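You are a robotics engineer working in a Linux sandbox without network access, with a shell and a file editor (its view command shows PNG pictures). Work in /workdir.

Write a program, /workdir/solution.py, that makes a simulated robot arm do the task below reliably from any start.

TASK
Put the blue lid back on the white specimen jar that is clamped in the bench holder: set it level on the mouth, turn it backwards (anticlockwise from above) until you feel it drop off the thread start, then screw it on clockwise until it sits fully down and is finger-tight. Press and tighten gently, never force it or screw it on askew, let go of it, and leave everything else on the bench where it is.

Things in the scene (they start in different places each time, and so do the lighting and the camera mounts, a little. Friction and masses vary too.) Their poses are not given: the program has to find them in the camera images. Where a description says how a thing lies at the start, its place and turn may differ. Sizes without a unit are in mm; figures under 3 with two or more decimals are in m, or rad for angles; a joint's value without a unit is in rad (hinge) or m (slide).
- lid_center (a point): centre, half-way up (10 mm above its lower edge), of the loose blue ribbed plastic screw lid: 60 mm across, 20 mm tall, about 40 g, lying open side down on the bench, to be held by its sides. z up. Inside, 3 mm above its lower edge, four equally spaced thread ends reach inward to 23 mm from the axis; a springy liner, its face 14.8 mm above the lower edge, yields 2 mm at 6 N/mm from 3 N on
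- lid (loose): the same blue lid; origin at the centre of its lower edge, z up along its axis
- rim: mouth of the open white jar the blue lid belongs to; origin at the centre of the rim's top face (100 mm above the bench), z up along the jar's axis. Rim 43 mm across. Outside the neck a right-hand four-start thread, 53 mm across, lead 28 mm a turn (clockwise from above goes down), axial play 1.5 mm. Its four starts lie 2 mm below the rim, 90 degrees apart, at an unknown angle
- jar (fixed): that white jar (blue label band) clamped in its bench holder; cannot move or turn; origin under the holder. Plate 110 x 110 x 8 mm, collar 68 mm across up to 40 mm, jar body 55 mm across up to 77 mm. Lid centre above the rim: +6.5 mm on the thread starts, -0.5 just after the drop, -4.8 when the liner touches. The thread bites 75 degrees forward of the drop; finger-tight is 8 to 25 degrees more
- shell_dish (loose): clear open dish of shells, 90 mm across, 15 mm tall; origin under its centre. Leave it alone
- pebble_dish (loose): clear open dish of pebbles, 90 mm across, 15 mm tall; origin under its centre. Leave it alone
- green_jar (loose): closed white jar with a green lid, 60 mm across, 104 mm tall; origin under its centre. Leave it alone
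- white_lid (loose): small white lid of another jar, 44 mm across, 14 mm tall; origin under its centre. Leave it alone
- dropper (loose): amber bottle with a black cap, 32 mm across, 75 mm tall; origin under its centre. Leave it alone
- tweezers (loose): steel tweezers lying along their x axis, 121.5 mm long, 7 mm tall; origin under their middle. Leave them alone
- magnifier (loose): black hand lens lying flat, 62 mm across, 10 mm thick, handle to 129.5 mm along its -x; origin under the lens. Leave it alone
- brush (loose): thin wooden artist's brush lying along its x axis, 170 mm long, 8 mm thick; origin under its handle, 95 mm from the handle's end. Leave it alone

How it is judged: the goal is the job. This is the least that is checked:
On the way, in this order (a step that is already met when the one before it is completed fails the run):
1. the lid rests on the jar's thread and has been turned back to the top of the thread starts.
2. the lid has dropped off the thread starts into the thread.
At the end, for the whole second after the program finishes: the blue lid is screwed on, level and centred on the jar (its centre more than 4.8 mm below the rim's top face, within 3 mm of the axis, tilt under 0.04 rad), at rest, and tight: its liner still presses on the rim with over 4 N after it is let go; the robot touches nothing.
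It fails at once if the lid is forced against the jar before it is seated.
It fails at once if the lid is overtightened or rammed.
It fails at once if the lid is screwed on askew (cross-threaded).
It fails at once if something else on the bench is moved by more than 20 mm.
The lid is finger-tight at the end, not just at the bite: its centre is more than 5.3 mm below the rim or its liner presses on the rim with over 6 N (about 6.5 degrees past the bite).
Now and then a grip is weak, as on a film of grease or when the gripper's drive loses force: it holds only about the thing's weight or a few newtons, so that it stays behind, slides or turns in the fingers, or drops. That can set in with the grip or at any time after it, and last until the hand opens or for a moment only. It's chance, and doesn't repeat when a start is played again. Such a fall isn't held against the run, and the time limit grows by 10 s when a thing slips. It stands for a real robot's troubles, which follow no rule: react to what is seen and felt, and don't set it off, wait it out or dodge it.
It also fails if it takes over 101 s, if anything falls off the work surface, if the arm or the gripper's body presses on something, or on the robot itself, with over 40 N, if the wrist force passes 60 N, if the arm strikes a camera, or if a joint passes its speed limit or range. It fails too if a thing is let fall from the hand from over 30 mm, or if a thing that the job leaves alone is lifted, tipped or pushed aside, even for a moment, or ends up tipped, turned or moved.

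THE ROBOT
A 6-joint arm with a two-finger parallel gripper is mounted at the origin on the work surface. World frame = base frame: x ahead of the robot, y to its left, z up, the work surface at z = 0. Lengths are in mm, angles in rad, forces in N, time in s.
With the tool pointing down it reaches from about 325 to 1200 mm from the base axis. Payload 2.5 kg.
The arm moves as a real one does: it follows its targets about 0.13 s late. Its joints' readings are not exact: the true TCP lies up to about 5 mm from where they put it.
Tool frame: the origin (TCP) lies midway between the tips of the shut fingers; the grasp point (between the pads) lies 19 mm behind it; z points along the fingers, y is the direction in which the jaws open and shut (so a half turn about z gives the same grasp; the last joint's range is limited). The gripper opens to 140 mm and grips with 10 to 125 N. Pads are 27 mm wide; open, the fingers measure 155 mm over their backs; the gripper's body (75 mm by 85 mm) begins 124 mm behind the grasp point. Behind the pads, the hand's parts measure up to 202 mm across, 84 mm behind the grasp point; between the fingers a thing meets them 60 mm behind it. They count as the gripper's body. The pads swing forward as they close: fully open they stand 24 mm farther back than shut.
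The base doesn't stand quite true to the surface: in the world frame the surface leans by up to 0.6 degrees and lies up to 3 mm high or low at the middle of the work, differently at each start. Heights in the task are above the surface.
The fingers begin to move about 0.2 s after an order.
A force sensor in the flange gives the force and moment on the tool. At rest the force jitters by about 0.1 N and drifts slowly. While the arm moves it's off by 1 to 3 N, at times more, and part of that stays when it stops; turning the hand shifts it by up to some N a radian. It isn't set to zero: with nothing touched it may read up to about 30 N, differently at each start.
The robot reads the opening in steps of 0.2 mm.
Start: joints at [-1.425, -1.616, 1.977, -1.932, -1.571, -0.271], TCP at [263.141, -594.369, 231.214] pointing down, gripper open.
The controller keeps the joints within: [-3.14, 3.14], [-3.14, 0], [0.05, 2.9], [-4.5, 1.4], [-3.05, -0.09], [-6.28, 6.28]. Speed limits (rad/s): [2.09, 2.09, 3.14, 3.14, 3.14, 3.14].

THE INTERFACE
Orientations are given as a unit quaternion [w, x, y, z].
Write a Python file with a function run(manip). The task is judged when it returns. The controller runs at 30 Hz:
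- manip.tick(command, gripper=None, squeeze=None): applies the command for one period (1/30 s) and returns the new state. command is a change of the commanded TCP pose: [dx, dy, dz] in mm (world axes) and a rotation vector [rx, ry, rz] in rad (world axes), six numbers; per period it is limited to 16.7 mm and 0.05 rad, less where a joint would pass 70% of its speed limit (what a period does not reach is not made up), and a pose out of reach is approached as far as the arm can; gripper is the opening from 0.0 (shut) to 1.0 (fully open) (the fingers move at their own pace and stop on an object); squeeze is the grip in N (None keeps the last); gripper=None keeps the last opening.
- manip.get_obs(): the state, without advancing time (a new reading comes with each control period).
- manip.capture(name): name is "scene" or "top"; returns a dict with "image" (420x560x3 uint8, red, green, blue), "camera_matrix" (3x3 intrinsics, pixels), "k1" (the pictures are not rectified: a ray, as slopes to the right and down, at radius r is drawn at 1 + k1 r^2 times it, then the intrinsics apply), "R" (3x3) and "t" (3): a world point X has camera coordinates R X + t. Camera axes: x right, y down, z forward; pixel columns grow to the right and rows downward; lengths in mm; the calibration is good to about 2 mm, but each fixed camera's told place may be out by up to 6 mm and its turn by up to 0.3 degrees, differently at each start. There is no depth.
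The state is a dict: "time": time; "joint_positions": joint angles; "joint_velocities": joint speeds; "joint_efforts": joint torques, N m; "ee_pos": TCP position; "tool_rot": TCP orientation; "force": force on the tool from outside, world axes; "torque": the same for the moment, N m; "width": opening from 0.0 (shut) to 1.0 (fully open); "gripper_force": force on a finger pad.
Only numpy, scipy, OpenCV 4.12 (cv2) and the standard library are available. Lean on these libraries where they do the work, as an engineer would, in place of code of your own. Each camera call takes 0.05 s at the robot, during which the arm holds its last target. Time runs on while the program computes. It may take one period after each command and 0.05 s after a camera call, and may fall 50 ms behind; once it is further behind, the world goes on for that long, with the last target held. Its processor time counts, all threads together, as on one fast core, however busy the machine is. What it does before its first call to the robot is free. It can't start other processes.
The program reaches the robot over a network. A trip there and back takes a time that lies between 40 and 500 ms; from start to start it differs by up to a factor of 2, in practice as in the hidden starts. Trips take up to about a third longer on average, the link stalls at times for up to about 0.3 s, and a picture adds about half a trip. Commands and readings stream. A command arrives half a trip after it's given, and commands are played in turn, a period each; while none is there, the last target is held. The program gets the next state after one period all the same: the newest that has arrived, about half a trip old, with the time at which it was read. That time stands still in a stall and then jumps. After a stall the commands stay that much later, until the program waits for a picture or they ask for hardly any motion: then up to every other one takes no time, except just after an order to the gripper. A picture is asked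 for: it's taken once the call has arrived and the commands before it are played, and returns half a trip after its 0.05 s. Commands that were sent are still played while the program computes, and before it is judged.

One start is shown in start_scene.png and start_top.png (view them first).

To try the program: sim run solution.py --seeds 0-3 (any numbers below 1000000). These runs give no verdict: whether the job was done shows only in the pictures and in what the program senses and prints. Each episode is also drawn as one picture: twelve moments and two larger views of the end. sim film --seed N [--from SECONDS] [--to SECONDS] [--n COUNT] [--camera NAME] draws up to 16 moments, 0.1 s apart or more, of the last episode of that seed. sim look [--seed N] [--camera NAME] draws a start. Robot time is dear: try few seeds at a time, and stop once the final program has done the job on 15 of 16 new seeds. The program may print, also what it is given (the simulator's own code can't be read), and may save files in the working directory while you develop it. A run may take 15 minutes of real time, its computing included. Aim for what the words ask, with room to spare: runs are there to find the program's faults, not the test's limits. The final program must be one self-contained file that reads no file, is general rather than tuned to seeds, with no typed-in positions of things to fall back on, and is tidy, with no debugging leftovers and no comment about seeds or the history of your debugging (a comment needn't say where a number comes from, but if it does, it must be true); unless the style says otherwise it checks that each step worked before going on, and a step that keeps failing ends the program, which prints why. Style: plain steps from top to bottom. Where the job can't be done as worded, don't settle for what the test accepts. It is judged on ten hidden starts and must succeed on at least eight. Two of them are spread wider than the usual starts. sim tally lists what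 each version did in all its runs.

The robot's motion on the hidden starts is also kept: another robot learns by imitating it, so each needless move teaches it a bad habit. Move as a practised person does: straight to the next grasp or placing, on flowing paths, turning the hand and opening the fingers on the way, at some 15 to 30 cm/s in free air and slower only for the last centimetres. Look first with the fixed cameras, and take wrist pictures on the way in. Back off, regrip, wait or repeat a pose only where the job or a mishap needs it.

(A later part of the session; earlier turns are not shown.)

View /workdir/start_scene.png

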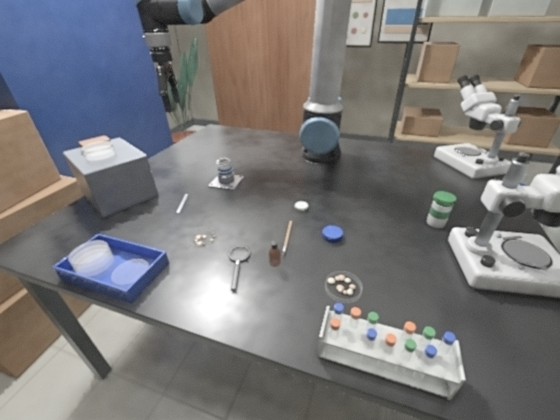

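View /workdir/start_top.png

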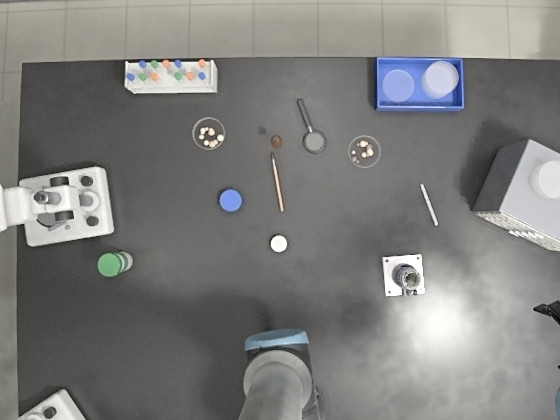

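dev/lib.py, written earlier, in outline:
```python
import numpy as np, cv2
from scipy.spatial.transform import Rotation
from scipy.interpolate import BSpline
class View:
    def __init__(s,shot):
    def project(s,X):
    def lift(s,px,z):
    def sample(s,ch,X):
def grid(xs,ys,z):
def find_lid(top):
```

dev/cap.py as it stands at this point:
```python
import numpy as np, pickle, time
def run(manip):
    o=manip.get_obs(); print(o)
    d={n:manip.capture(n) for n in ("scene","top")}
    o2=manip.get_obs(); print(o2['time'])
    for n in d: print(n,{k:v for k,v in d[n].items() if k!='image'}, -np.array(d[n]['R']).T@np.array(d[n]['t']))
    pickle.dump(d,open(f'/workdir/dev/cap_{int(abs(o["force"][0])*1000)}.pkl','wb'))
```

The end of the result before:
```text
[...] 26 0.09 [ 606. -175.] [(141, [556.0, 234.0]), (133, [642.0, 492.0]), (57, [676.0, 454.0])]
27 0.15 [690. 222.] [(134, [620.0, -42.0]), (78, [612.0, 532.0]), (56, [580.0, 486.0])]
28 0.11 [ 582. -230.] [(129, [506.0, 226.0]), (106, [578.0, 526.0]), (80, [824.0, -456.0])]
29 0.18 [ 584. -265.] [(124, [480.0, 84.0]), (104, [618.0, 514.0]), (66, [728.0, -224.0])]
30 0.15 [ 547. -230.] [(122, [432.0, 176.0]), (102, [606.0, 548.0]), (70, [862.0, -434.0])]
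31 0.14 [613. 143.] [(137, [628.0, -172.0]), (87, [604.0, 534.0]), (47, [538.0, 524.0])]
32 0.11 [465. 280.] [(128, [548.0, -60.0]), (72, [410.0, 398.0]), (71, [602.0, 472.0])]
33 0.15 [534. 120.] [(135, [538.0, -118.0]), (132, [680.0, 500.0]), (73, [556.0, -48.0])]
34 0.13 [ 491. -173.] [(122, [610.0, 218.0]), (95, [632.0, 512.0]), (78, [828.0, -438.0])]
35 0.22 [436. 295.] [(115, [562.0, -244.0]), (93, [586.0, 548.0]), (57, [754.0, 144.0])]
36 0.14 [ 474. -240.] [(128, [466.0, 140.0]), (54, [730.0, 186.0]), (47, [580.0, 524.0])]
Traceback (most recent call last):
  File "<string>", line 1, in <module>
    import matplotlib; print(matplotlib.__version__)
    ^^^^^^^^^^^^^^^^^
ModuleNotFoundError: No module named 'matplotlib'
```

```bash
cd /workdir; cat > dev/arm.py <<'E'
import pickle
class Arm:
    def __init__(s,m):
        s.m=m; s.o=m.get_obs(); s.p=np.array(s.o['ee_pos'],float)
        w,x,y,z=s.o['tool_rot']; R=Rotation.from_quat([x,y,z,w]).as_matrix(); s.yaw=np.arctan2(R[1,0],R[0,0])
        s.log=[]; s.pics=[]; s.tag=''
    def step(s,p=None,yaw=None,**k):
        p=s.p if p is None else np.array(p,float); yaw=s.yaw if yaw is None else yaw
        s.o=s.m.tick([*(p-s.p),0,0,yaw-s.yaw],**k); s.p=p.copy(); s.yaw=yaw
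        s.log.append((s.tag,s.p.copy(),yaw,s.o))
    def wait(s,t,**k):
        for _ in range(round(t*30)): s.step(**k)
    def move(s,pts,yaw=None,v=250,**k):
        yaw=s.yaw if yaw is None else yaw
        P=np.vstack([s.p]+pts); d=min(len(P)-1,2)
        b=BSpline(np.r_[[0]*d,np.linspace(0,1,len(P)-d+1),[1]*d],P,d)(np.linspace(0,1,200))
        L=np.r_[0,np.cumsum(np.linalg.norm(np.diff(b,axis=0),axis=1))]+np.arange(200)*1e-9
        n=int(30*max(1.5*L[-1]/v,1.5*abs(yaw-s.yaw)/1.2,.4)); y0=s.yaw
        for u in np.arange(1,n+1)/n:
            u=u*u*(3-2*u); s.step([np.interp(u*L[-1],L,b[:,i]) for i in range(3)],y0+u*(yaw-y0),**k)
    def snap(s,tag,names=('scene','top')):
        d={n:s.m.capture(n) for n in names}; s.o=s.m.get_obs(); s.pics.append((tag,s.p.copy(),s.yaw,s.o,d)); return d
    def F(s,n=5): return np.mean([np.r_[l[3]['force'],l[3]['torque']] for l in s.log[-n:]],0)
    def save(s,name): pickle.dump((s.log,s.pics),open('/workdir/dev/'+name+'.pkl','wb'))
E
cat > dev/e1_body.py <<'E'
def run(m):
    a=Arm(m)
    try:
        d=a.snap('start'); top=View(d['top']); sc=View(d['scene'])
        lid=find_lid(top)[1]; jar=[p for s,p in find_jar(top) if abs(p[1])<420][0]; print(lid,jar)
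        v=sc.eye[:2]-lid; yaw=np.arctan2(v[1],v[0])-np.pi/2
        a.tag='go'; a.move([[*lid,200],[*lid,30]],yaw,gripper=.65); a.wait(.3); a.snap('hover')
        a.tag='touch'; a.wait(.3); f0=a.F()
        while a.o['force'][2]-f0[2]<4 and a.p[2]>-25: a.step(a.p-[0,0,.4])
        zt=a.o['ee_pos'][2]; print('touch',zt,a.p,a.o['width']*140); a.wait(.3)
        a.move([[*lid,zt+9]]); a.wait(.3); a.snap('around')
        a.tag='close'; a.wait(1.5,gripper=0.,squeeze=50); print(a.o['width']*140,a.o['gripper_force']); a.snap('held')
        z0=a.p[2]
        v=sc.eye[:2]-jar; yaw=np.arctan2(v[1],v[0])-np.pi/2
        a.tag='carry'; a.move([[*lid,z0+160],[*jar,z0+160],[*jar,z0+115]],yaw); a.wait(.5); a.snap('over0')
        for k in (45,90,135,180):
            a.tag='spin'; a.move([a.p],yaw+np.radians(k)); a.wait(.4); a.snap(f'over{k}')
        a.tag='slowspin'
        for _ in range(120): a.step(yaw=a.yaw-np.radians(.75))
        a.wait(.5)
        a.move([a.p],yaw); a.wait(.5)
        a.tag='down'; f0=a.F()
        while a.o['force'][2]-f0[2]<3 and a.p[2]>z0+80: a.step(a.p-[0,0,.15])
        a.wait(1); print('contact',a.p[2]-z0,a.F()-f0); a.snap('on')
        a.tag='up'
        for _ in range(40): a.step(a.p+[0,0,.1])
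        a.wait(.5)
    finally: a.save('e1')
E
cat dev/lib.py dev/arm.py dev/e1_body.py > dev/e1.py; sim run dev/e1.py --seeds 2
cat > dev/plot.py <<'E'
import numpy as np, cv2, pickle, sys
from scipy.spatial.transform import Rotation
def load(n):
    log,pics=pickle.load(open(n if n.endswith('pkl') else f'/workdir/dev/{n}.pkl','rb'))
    D={k:np.array([l[3][k] for l in log]) for k in log[0][3]}
    D['tag']=np.array([l[0] for l in log]); D['cmd']=np.array([l[1] for l in log]); D['cyaw']=np.array([l[2] for l in log])
    R=Rotation.from_quat(D['tool_rot'][:,[1,2,3,0]]).as_matrix(); D['yaw']=np.unwrap(np.arctan2(R[:,1,0],R[:,0,0]))
    return D,pics
def plot(t,rows,tags=None,out='/workdir/dev/m.png',W=1700,H=190):
    ims=[]
    for name,Y in rows:
        Y=np.asarray(Y).reshape(len(t),-1); im=np.full((H,W,3),255,np.uint8); lo,hi=Y.min(),Y.max()+1e-9
        x=(70+(t-t[0])/(t[-1]-t[0])*(W-80)).astype(int); f=lambda y:(H-8-(y-lo)/(hi-lo)*(H-20)).astype(int)
        for v in np.linspace(lo,hi,5):
            y=int(f(np.array(v))); cv2.line(im,(70,y),(W,y),(220,)*3); cv2.putText(im,f'{v:.4g}',(0,y+3),0,.4,(0,0,0))
        for s in np.arange(np.ceil(t[0]),t[-1]):
            xx=int(70+(s-t[0])/(t[-1]-t[0])*(W-80)); cv2.line(im,(xx,0),(xx,H),(235,)*3); cv2.putText(im,f'{s:.0f}',(xx,H-1),0,.35,(90,)*3)
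        if tags is not None:
            for i in range(1,len(t)):
                if tags[i]!=tags[i-1]: cv2.line(im,(x[i],0),(x[i],H),(200,150,200)); cv2.putText(im,tags[i],(x[i],24),0,.4,(150,0,150))
        for j in range(Y.shape[1]): cv2.polylines(im,[np.c_[x,f(Y[:,j])].astype(np.int32)],False,[(0,0,220),(0,160,0),(220,0,0),(0,0,0)][j%4],1,cv2.LINE_AA)
        cv2.putText(im,name,(75,11),0,.5,(0,0,0)); ims.append(im)
    cv2.imwrite(out,np.vstack(ims))
E
cd dev; python3 -c "
from plot import *
from lib import *
D,p=load('e1')
plot(D['time'],[('F',D['force']-D['force'][0]),('T',D['torque']-D['torque'][0]),('Tz',D['torque'][:,2]),('z',np.c_[D['ee_pos'][:,2],D['cmd'][:,2]]),('yaw',D['yaw']),('w',np.c_[D['width']*140,D['gripper_force']])],D['tag'])
R=[]
for n in ('scene','top'):
  r=[]
  for tag,pp,y,o,d in p[1:]:
    v=View(d[n]); u=v.project(pp+[0,0,10]).astype(int); r.append(cv2.resize(d[n]['image'][u[1]-40:u[1]+40,u[0]-40:u[0]+40,::-1],None,fx=5,fy=5,interpolation=cv2.INTER_CUBIC))
  r.append(r[0]*0); R+= [np.hstack(r[:5]),np.hstack(r[5:])]
cv2.imwrite('m2.png',np.vstack(R))
"
```

View /workdir/dev/m.png

View /workdir/dev/m2.png

```text
seed 2: stopped at 8.90 s: the force at the wrist passed 60 N (8.9 s, 0.07 s of it while the program computed)
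  peaks (forces smoothed over 0.04 s; joint_speed as a share of its limit): {'wrist_N': 60.86, 'joint_speed': 0.2}
  printed:
    [ 622.5670166  -181.12005615] [438.  88.]
    touch -8.011000726771034 [ 622.5670166  -181.12005615  -11.2       ] 91.07999999999998
seed 2 drawn, picture: /workdir/pics/film_3_2.png
1 run
Traceback (most recent call last):
  File "<string>", line 11, in <module>
    r.append(r[0]*0); R+= [np.hstack(r[:5]),np.hstack(r[5:])]
                                            ~~~~~~~~~^^^^^^^
ValueError: need at least one array to concatenate
```

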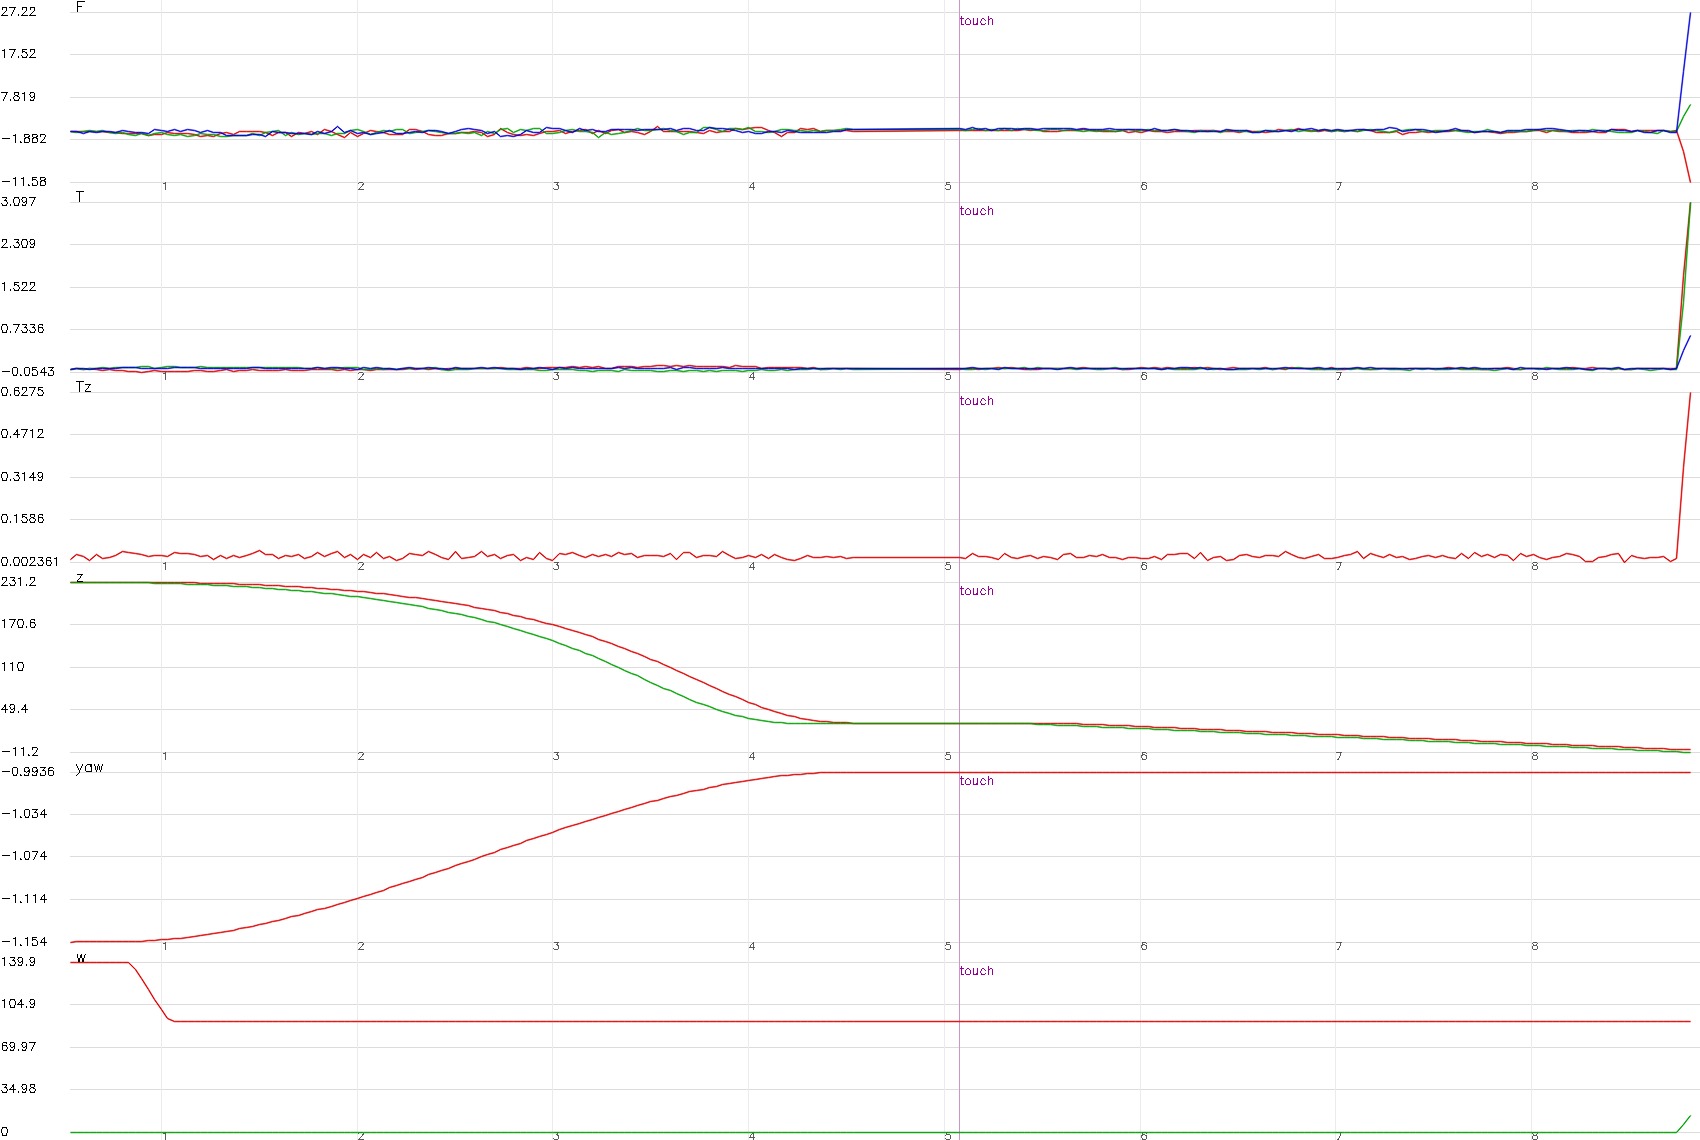

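```text
The path /workdir/dev/m2.png does not exist. Please provide a valid path.
```

```bash
cd /workdir; python3 - <<'E'
s=open('dev/e1_body.py').read()
i=s.index("        a.tag='touch'"); j=s.index("        a.tag='close'")
s=s[:i]+"        a.move([[*lid,3]]); a.wait(.3); a.snap('around')\n"+s[j:]
s=s.replace("a.tag='down'; f0=a.F()","a.move([[*jar,z0+104]]); a.wait(.5); a.tag='down'; f0=a.F()").replace("<3 and a.p[2]>z0+80: a.step(a.p-[0,0,.15])","<1.5 and a.p[2]>z0+85: a.step(a.p-[0,0,.05])").replace("a.p+[0,0,.1]","a.p+[0,0,.025]")
open('dev/e1_body.py','w').write(s)
E
cat dev/lib.py dev/arm.py dev/e1_body.py > dev/e1.py; sim run dev/e1.py --seeds 2
cd dev; python3 -c "
from plot import *
from lib import *
D,p=load('e1')
plot(D['time'],[('F',D['force']-D['force'][0]),('T',D['torque']-D['torque'][0]),('Tz',D['torque'][:,2]),('z',np.c_[D['ee_pos'][:,2],D['cmd'][:,2]]),('yaw',D['yaw']),('w',np.c_[D['width']*140,D['gripper_force']])],D['tag'])
R=[]
for n in ('scene','top'):
  r=[]
  for tag,pp,y,o,d in p[1:]:
    v=View(d[n]); u=v.project(pp+[0,0,10]).astype(int); r.append(cv2.resize(d[n]['image'][u[1]-40:u[1]+40,u[0]-40:u[0]+40,::-1],None,fx=5,fy=5,interpolation=cv2.INTER_CUBIC))
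  r.append(r[0]*0); R+= [np.hstack(r[:5]),np.hstack(r[5:])]
cv2.imwrite('m2.png',np.vstack(R))
"
```

View /workdir/dev/m.png

View /workdir/dev/m2.png

```text
seed 2: ran (34.71 s, 0.19 s of it while the program computed)
  peaks (forces smoothed over 0.04 s; joint_speed as a share of its limit): {'wrist_N': 11.65, 'joint_speed': 0.38}
  printed:
    [ 622.5670166  -181.12005615] [438.  88.]
    57.54599999999999 50.17238881562662
    contact 100.10000000000022 [-2.28300373 -0.63290214  3.81939286 -0.28720494  0.80878435 -0.01186134]
seed 2 drawn, picture: /workdir/pics/film_4_2.png
1 run
```

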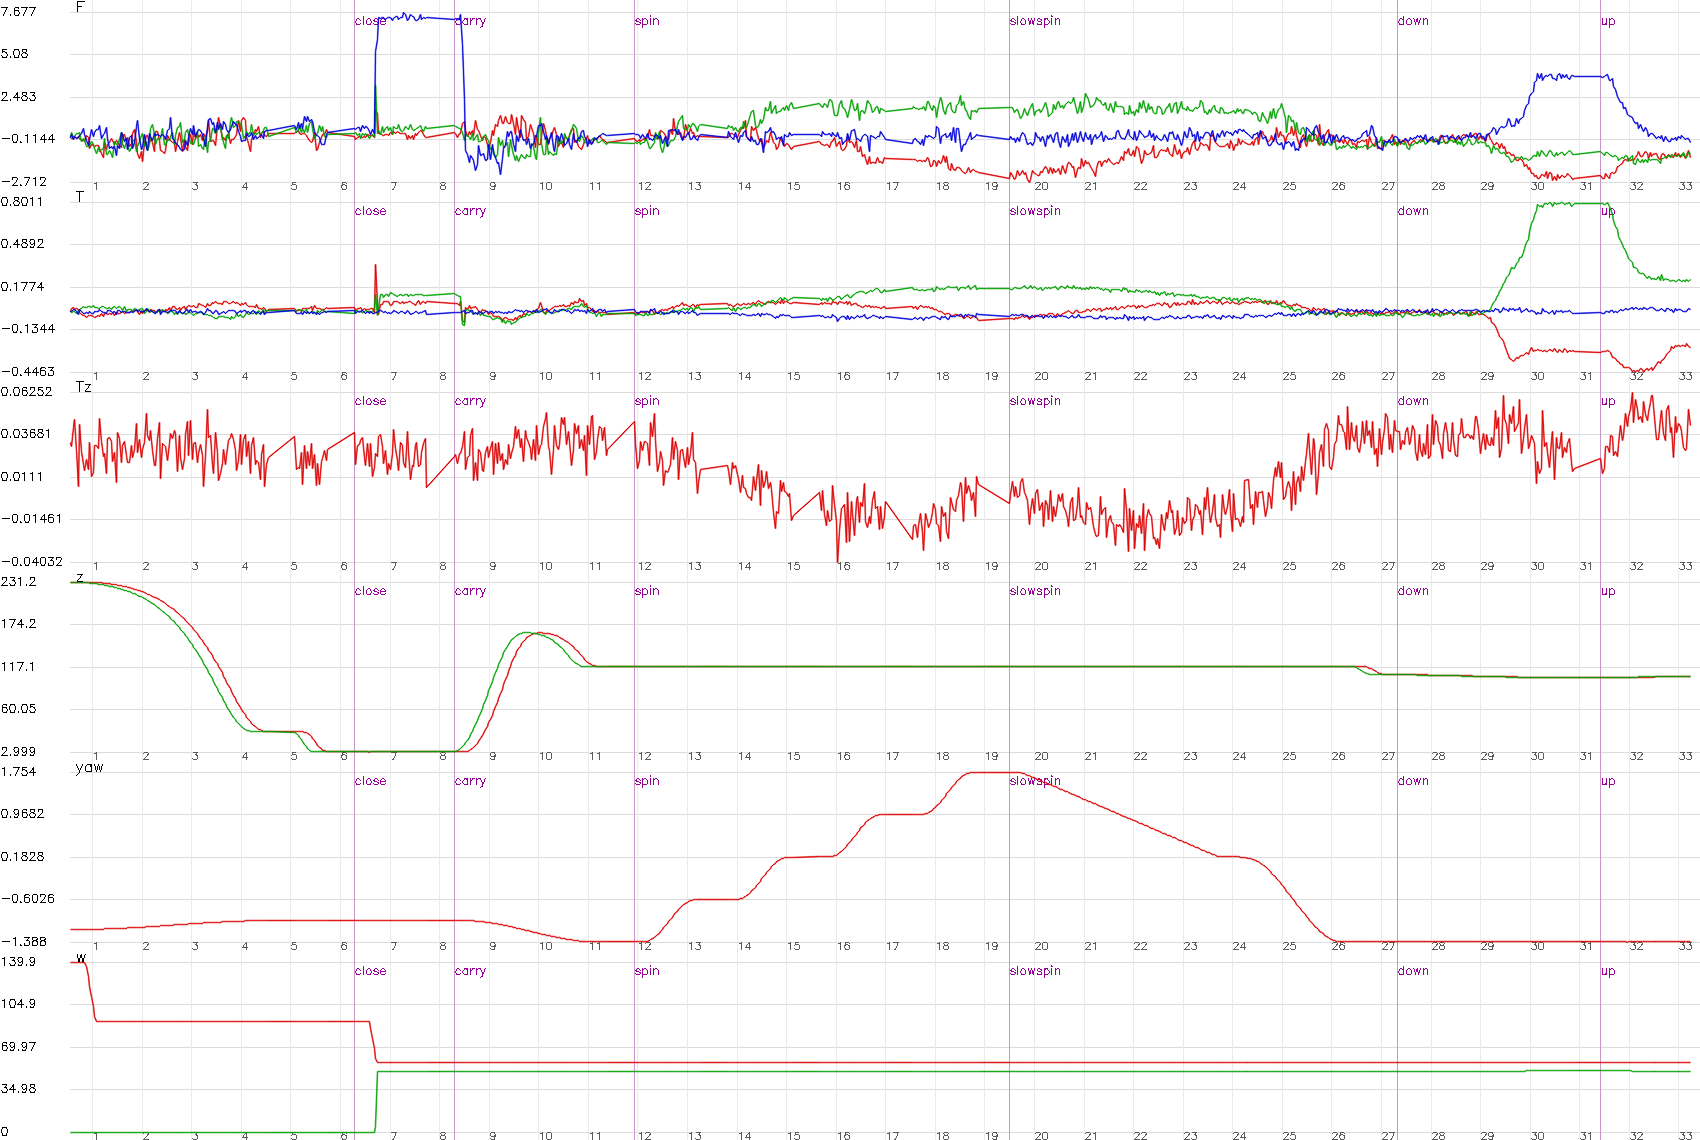

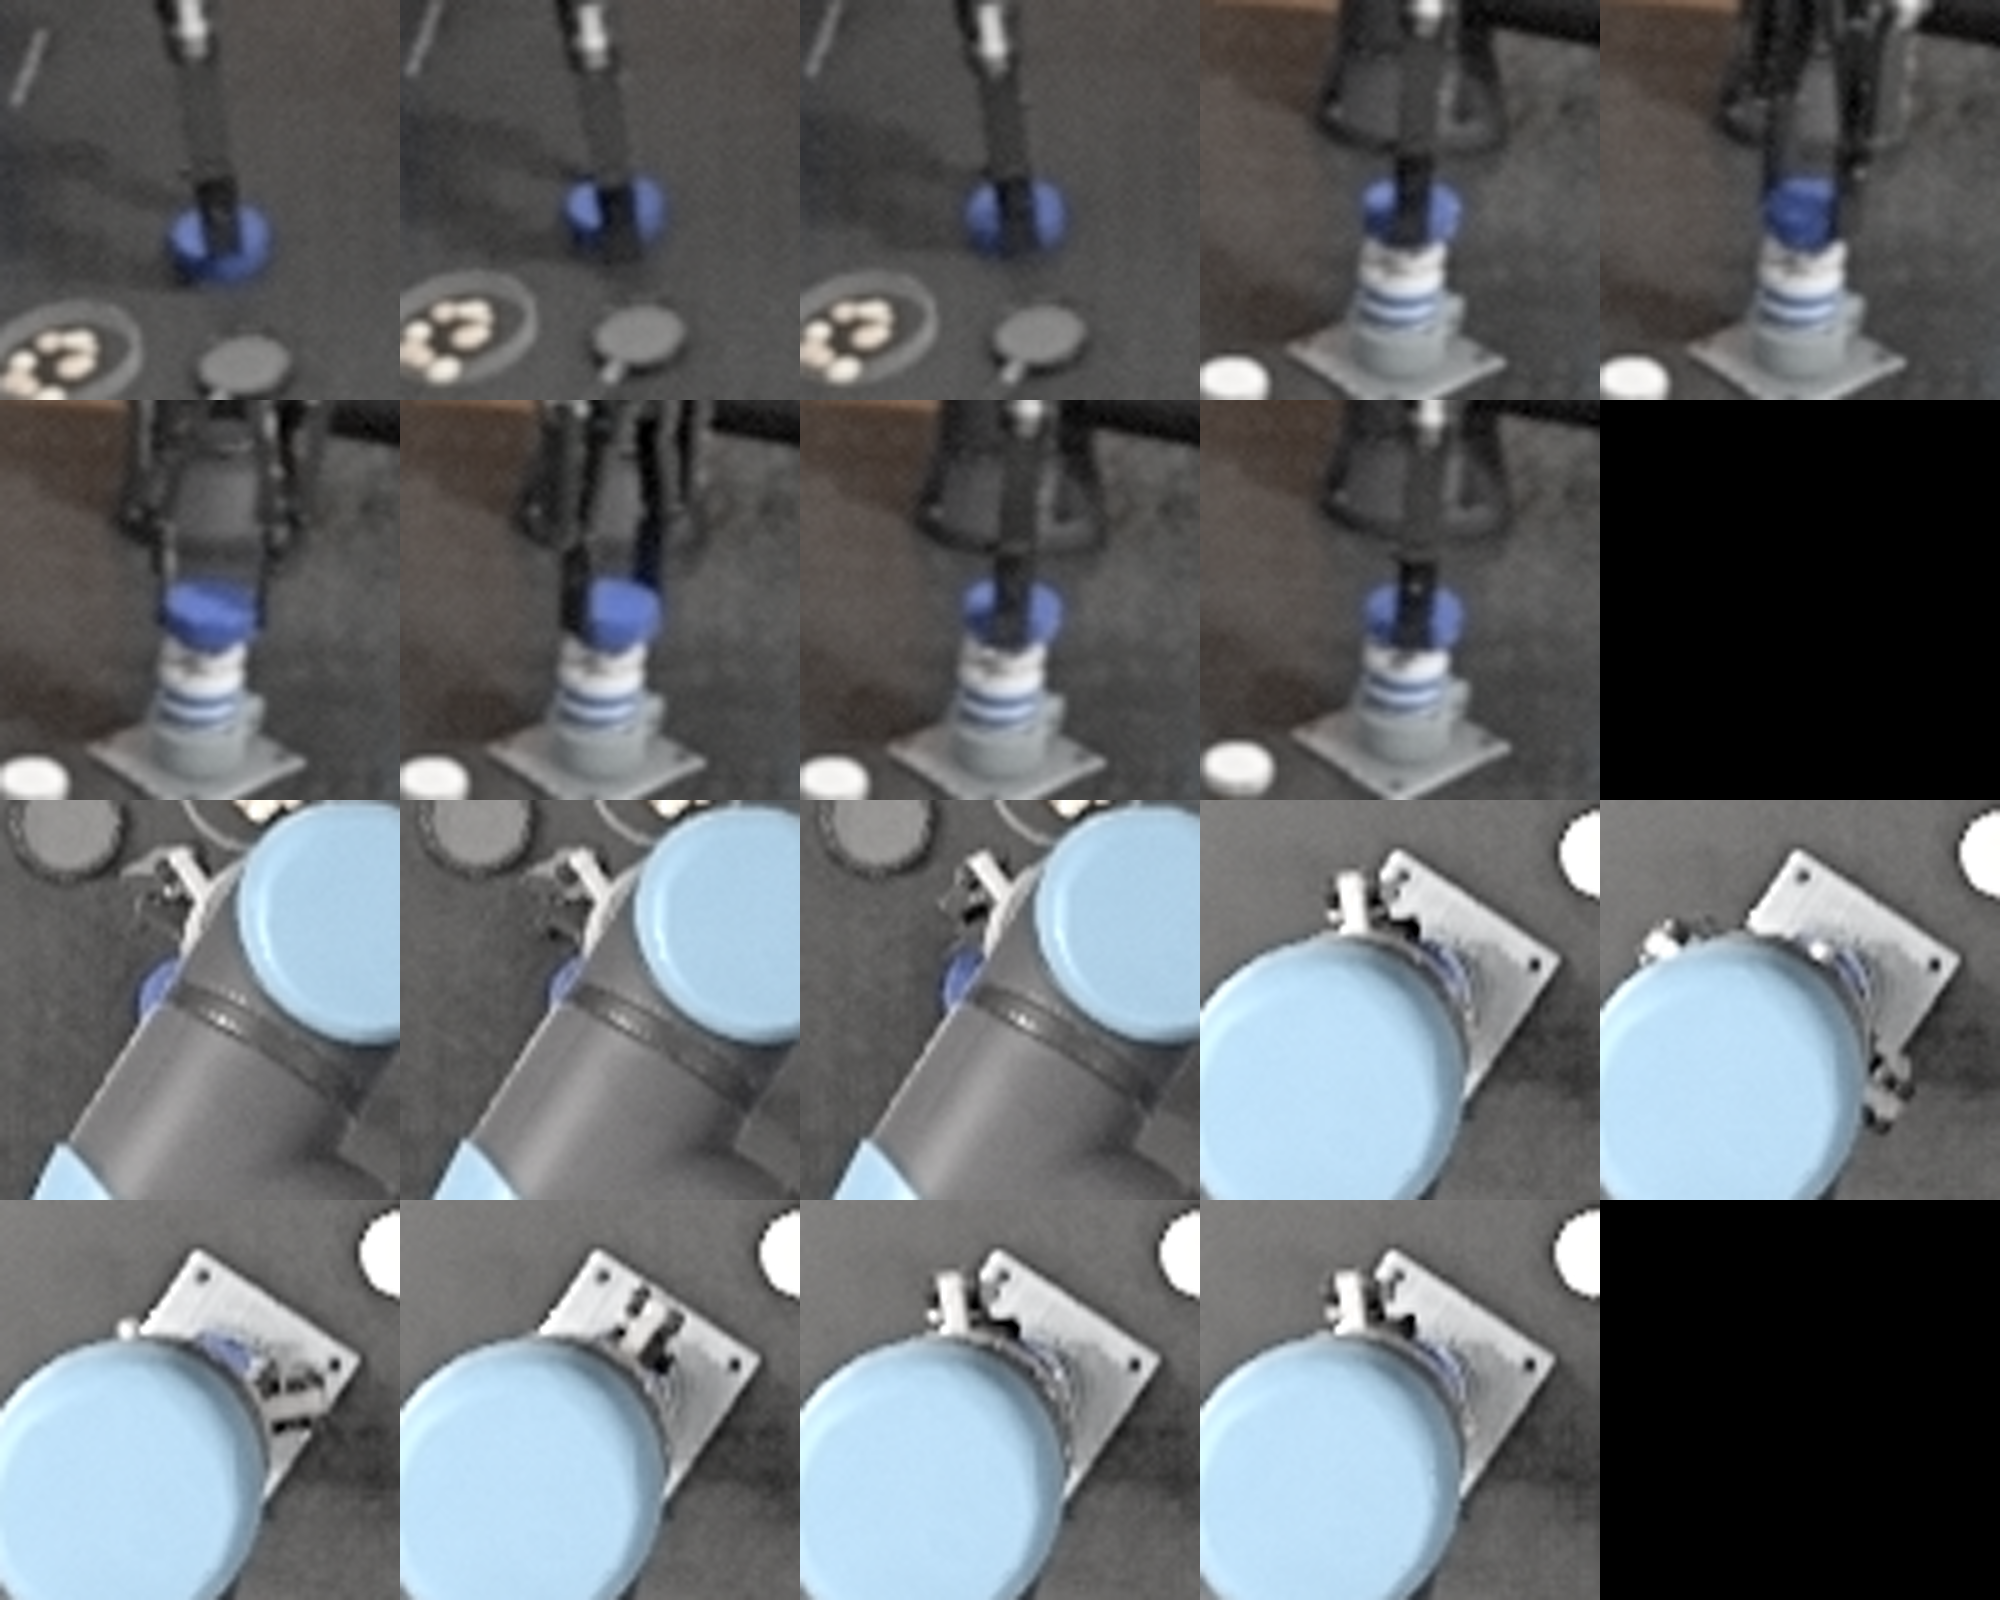

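```bash
cd /workdir/dev; python3 -c "
from plot import *
D,p=load('e1')
m=D['time']>27.3
D={k:v[m] for k,v in D.items()}
plot(D['time'],[('F',D['force']-D['force'][:20].mean(0)),('T',D['torque']-D['torque'][:20].mean(0)),('Tz',D['torque'][:,2]),('z',np.c_[D['ee_pos'][:,2],D['cmd'][:,2]]),('xy',(D['ee_pos']-D['cmd'])[:,:2]),('w',np.c_[D['gripper_force']])],D['tag'])
"
```

View /workdir/dev/m.png

View /workdir/pics/film_4_2.png

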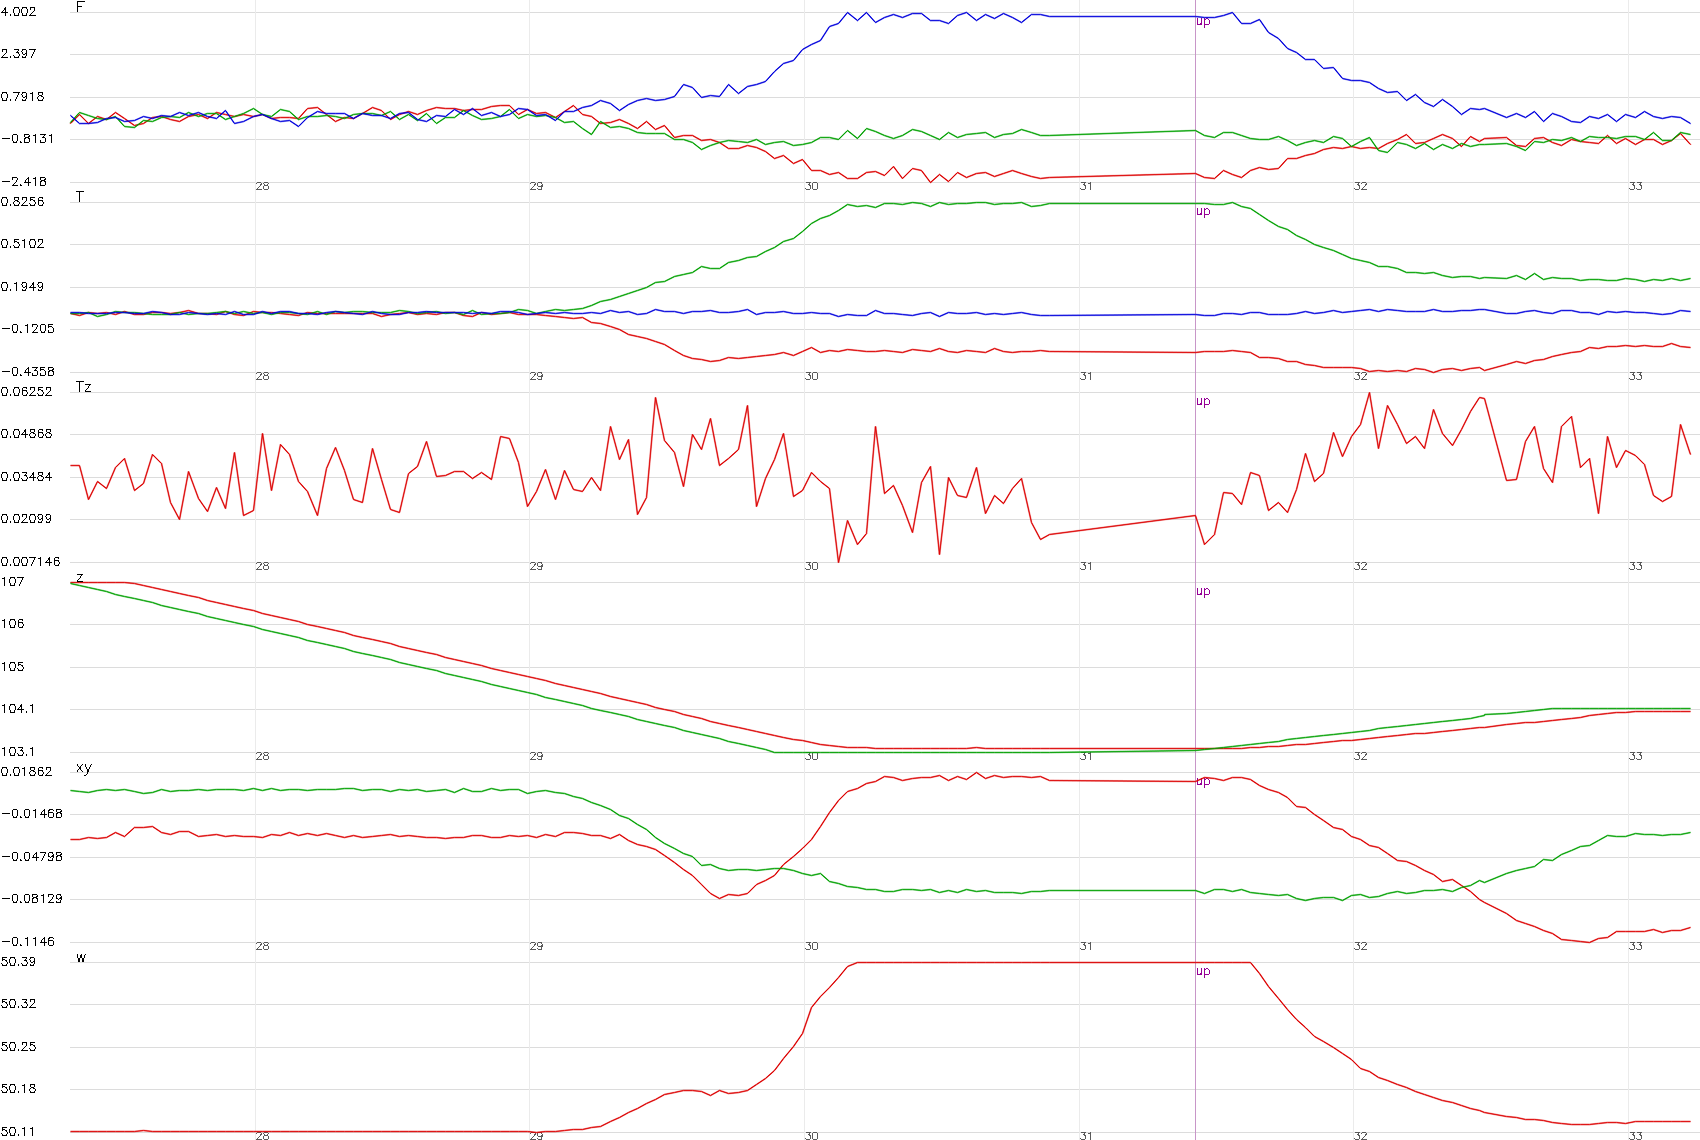

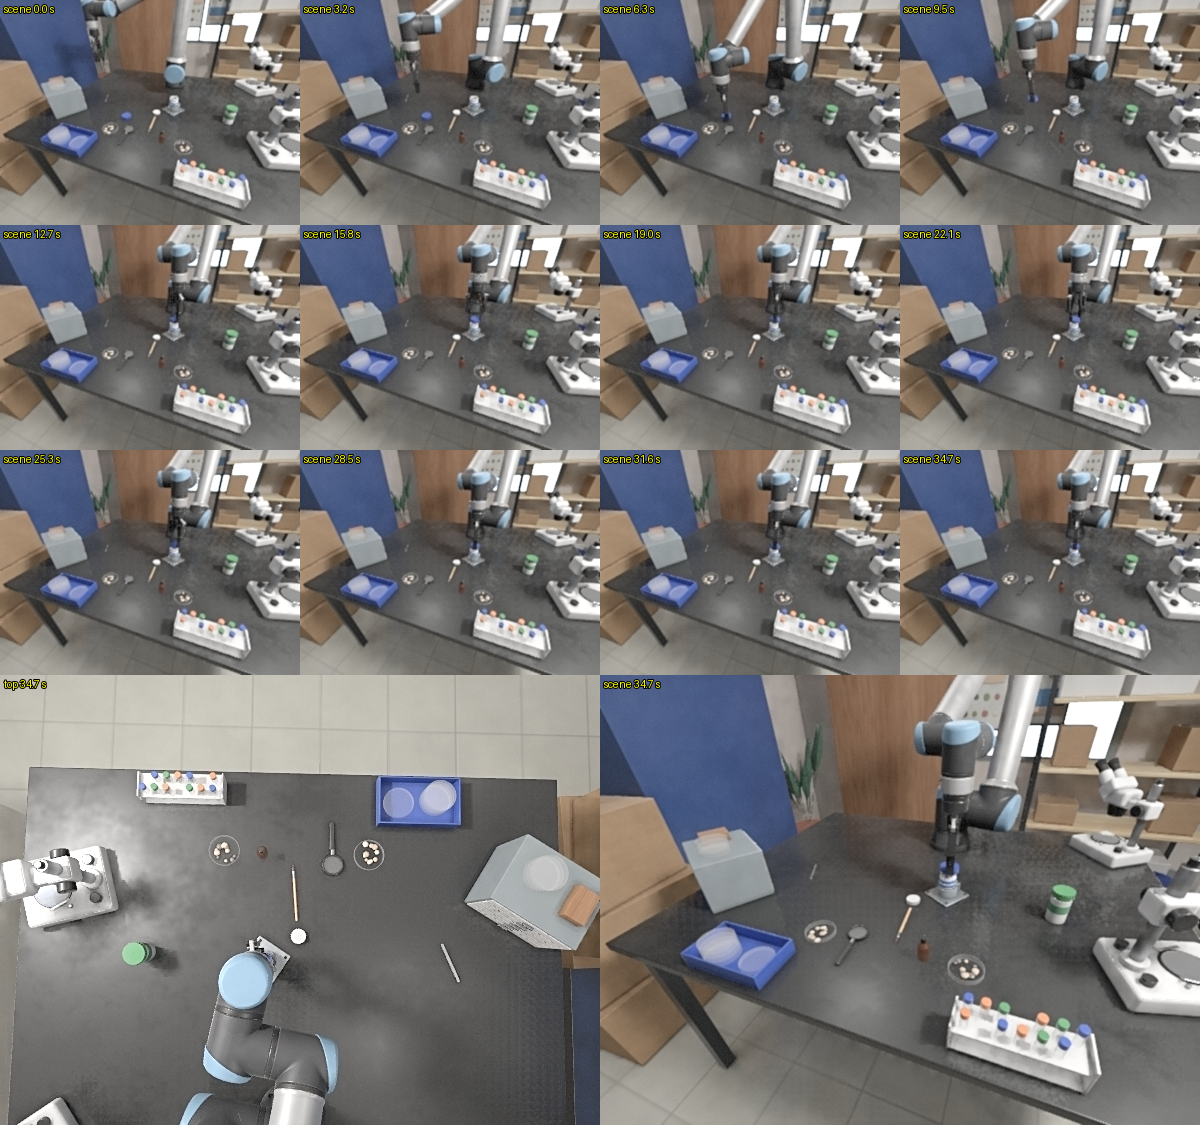

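```bash
cd /workdir/dev; cat > t2.py <<'E'
from lib import *
from plot import *
D,p=load('e1')
def board(v,P,us,ws):
    ray=P-v.eye; ray/=np.linalg.norm(ray); u=np.cross(ray,[0,0,1]); u/=np.linalg.norm(u); w=np.cross(u,ray)
    return P+us[None,:,None]*u+ws[:,None,None]*w
ims=[];ims2=[]
def add(v,P):
    X=board(v,np.array(P,float),np.arange(-50,50,.33),np.arange(70,-70,-.33))
    ims.append(v.sample(v.image,X)[...,::-1].astype(np.uint8)); b=np.clip(v.sample(v.blue,X)*2.5+50,0,255).astype(np.uint8); ims2.append(cv2.merge([b]*3))
    for im in (ims[-1],ims2[-1]): cv2.drawMarker(im,(151,212),(0,0,255),0,12)
v=View(p[0][4]['scene']); add(v,[438,88,60]); add(v,[622.5,-181,10])
add(View(p[3][4]['scene']),[622.5,-181,10])
for i in (4,5,9): add(View(p[i][4]['scene']),[438,88,100])
cv2.imwrite('m.png',np.vstack([np.hstack(ims),np.hstack(ims2)]))
E
python3 t2.py; cd ..; sed -i 's/cap_{int(abs(o\["force"\]\[0\])\*1000)}/cap_{int(abs(o["force"][0])*1000)}/; s/; print(o)//; /for n in d: print/d; s/print(o2\[.time.\])/print(o2["time"],int(abs(o["force"][0])*1000),o["force"].round(1),o["torque"].round(2))/' dev/cap.py; sim run dev/cap.py --seeds 3-12 | grep -v -e peaks -e printed
```

View /workdir/dev/m.png

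```text
seed 3: ran (1.68 s)
    0.3417 2402 [2.4 0.1 0.4] [-0.01 -0.03  0.03]
seed 4: ran (1.76 s)
    0.4 6076 [-6.1 -0.6 -1.8] [-0.03  0.16  0.06]
seed 5: ran (1.66 s)
    0.3167 1074 [ 1.1 -5.9 -1.2] [-0.41 -0.05 -0.16]
seed 6: ran (1.62 s)
    0.2833 2544 [-2.5  6.7  0.7] [ 0.21  0.09 -0.2 ]
seed 7: ran (1.72 s)
    0.375 1423 [ 1.4 -4.7  0.5] [-0.1  -0.04 -0.06]
seed 8: ran (1.75 s)
    0.3917 144 [-0.1  0.1  4.3] [ 0.06 -0.01  0.01]
seed 9: ran (1.62 s)
    0.2833 2595 [-2.6 -1.7 -3.6] [-0.05 -0.    0.03]
seed 10: ran (1.77 s)
    0.4167 1767 [1.8 8.8 5.1] [-0.13  0.22 -0.31]
seed 11: ran (1.68 s)
    0.3417 3952 [-4.   2.6 -3.1] [ 0.02 -0.01 -0.03]
seed 12: ran (1.77 s)
    0.4167 2240 [ 2.2  6.5 -1.7] [-0.31  0.14  0.22]
10 run
```

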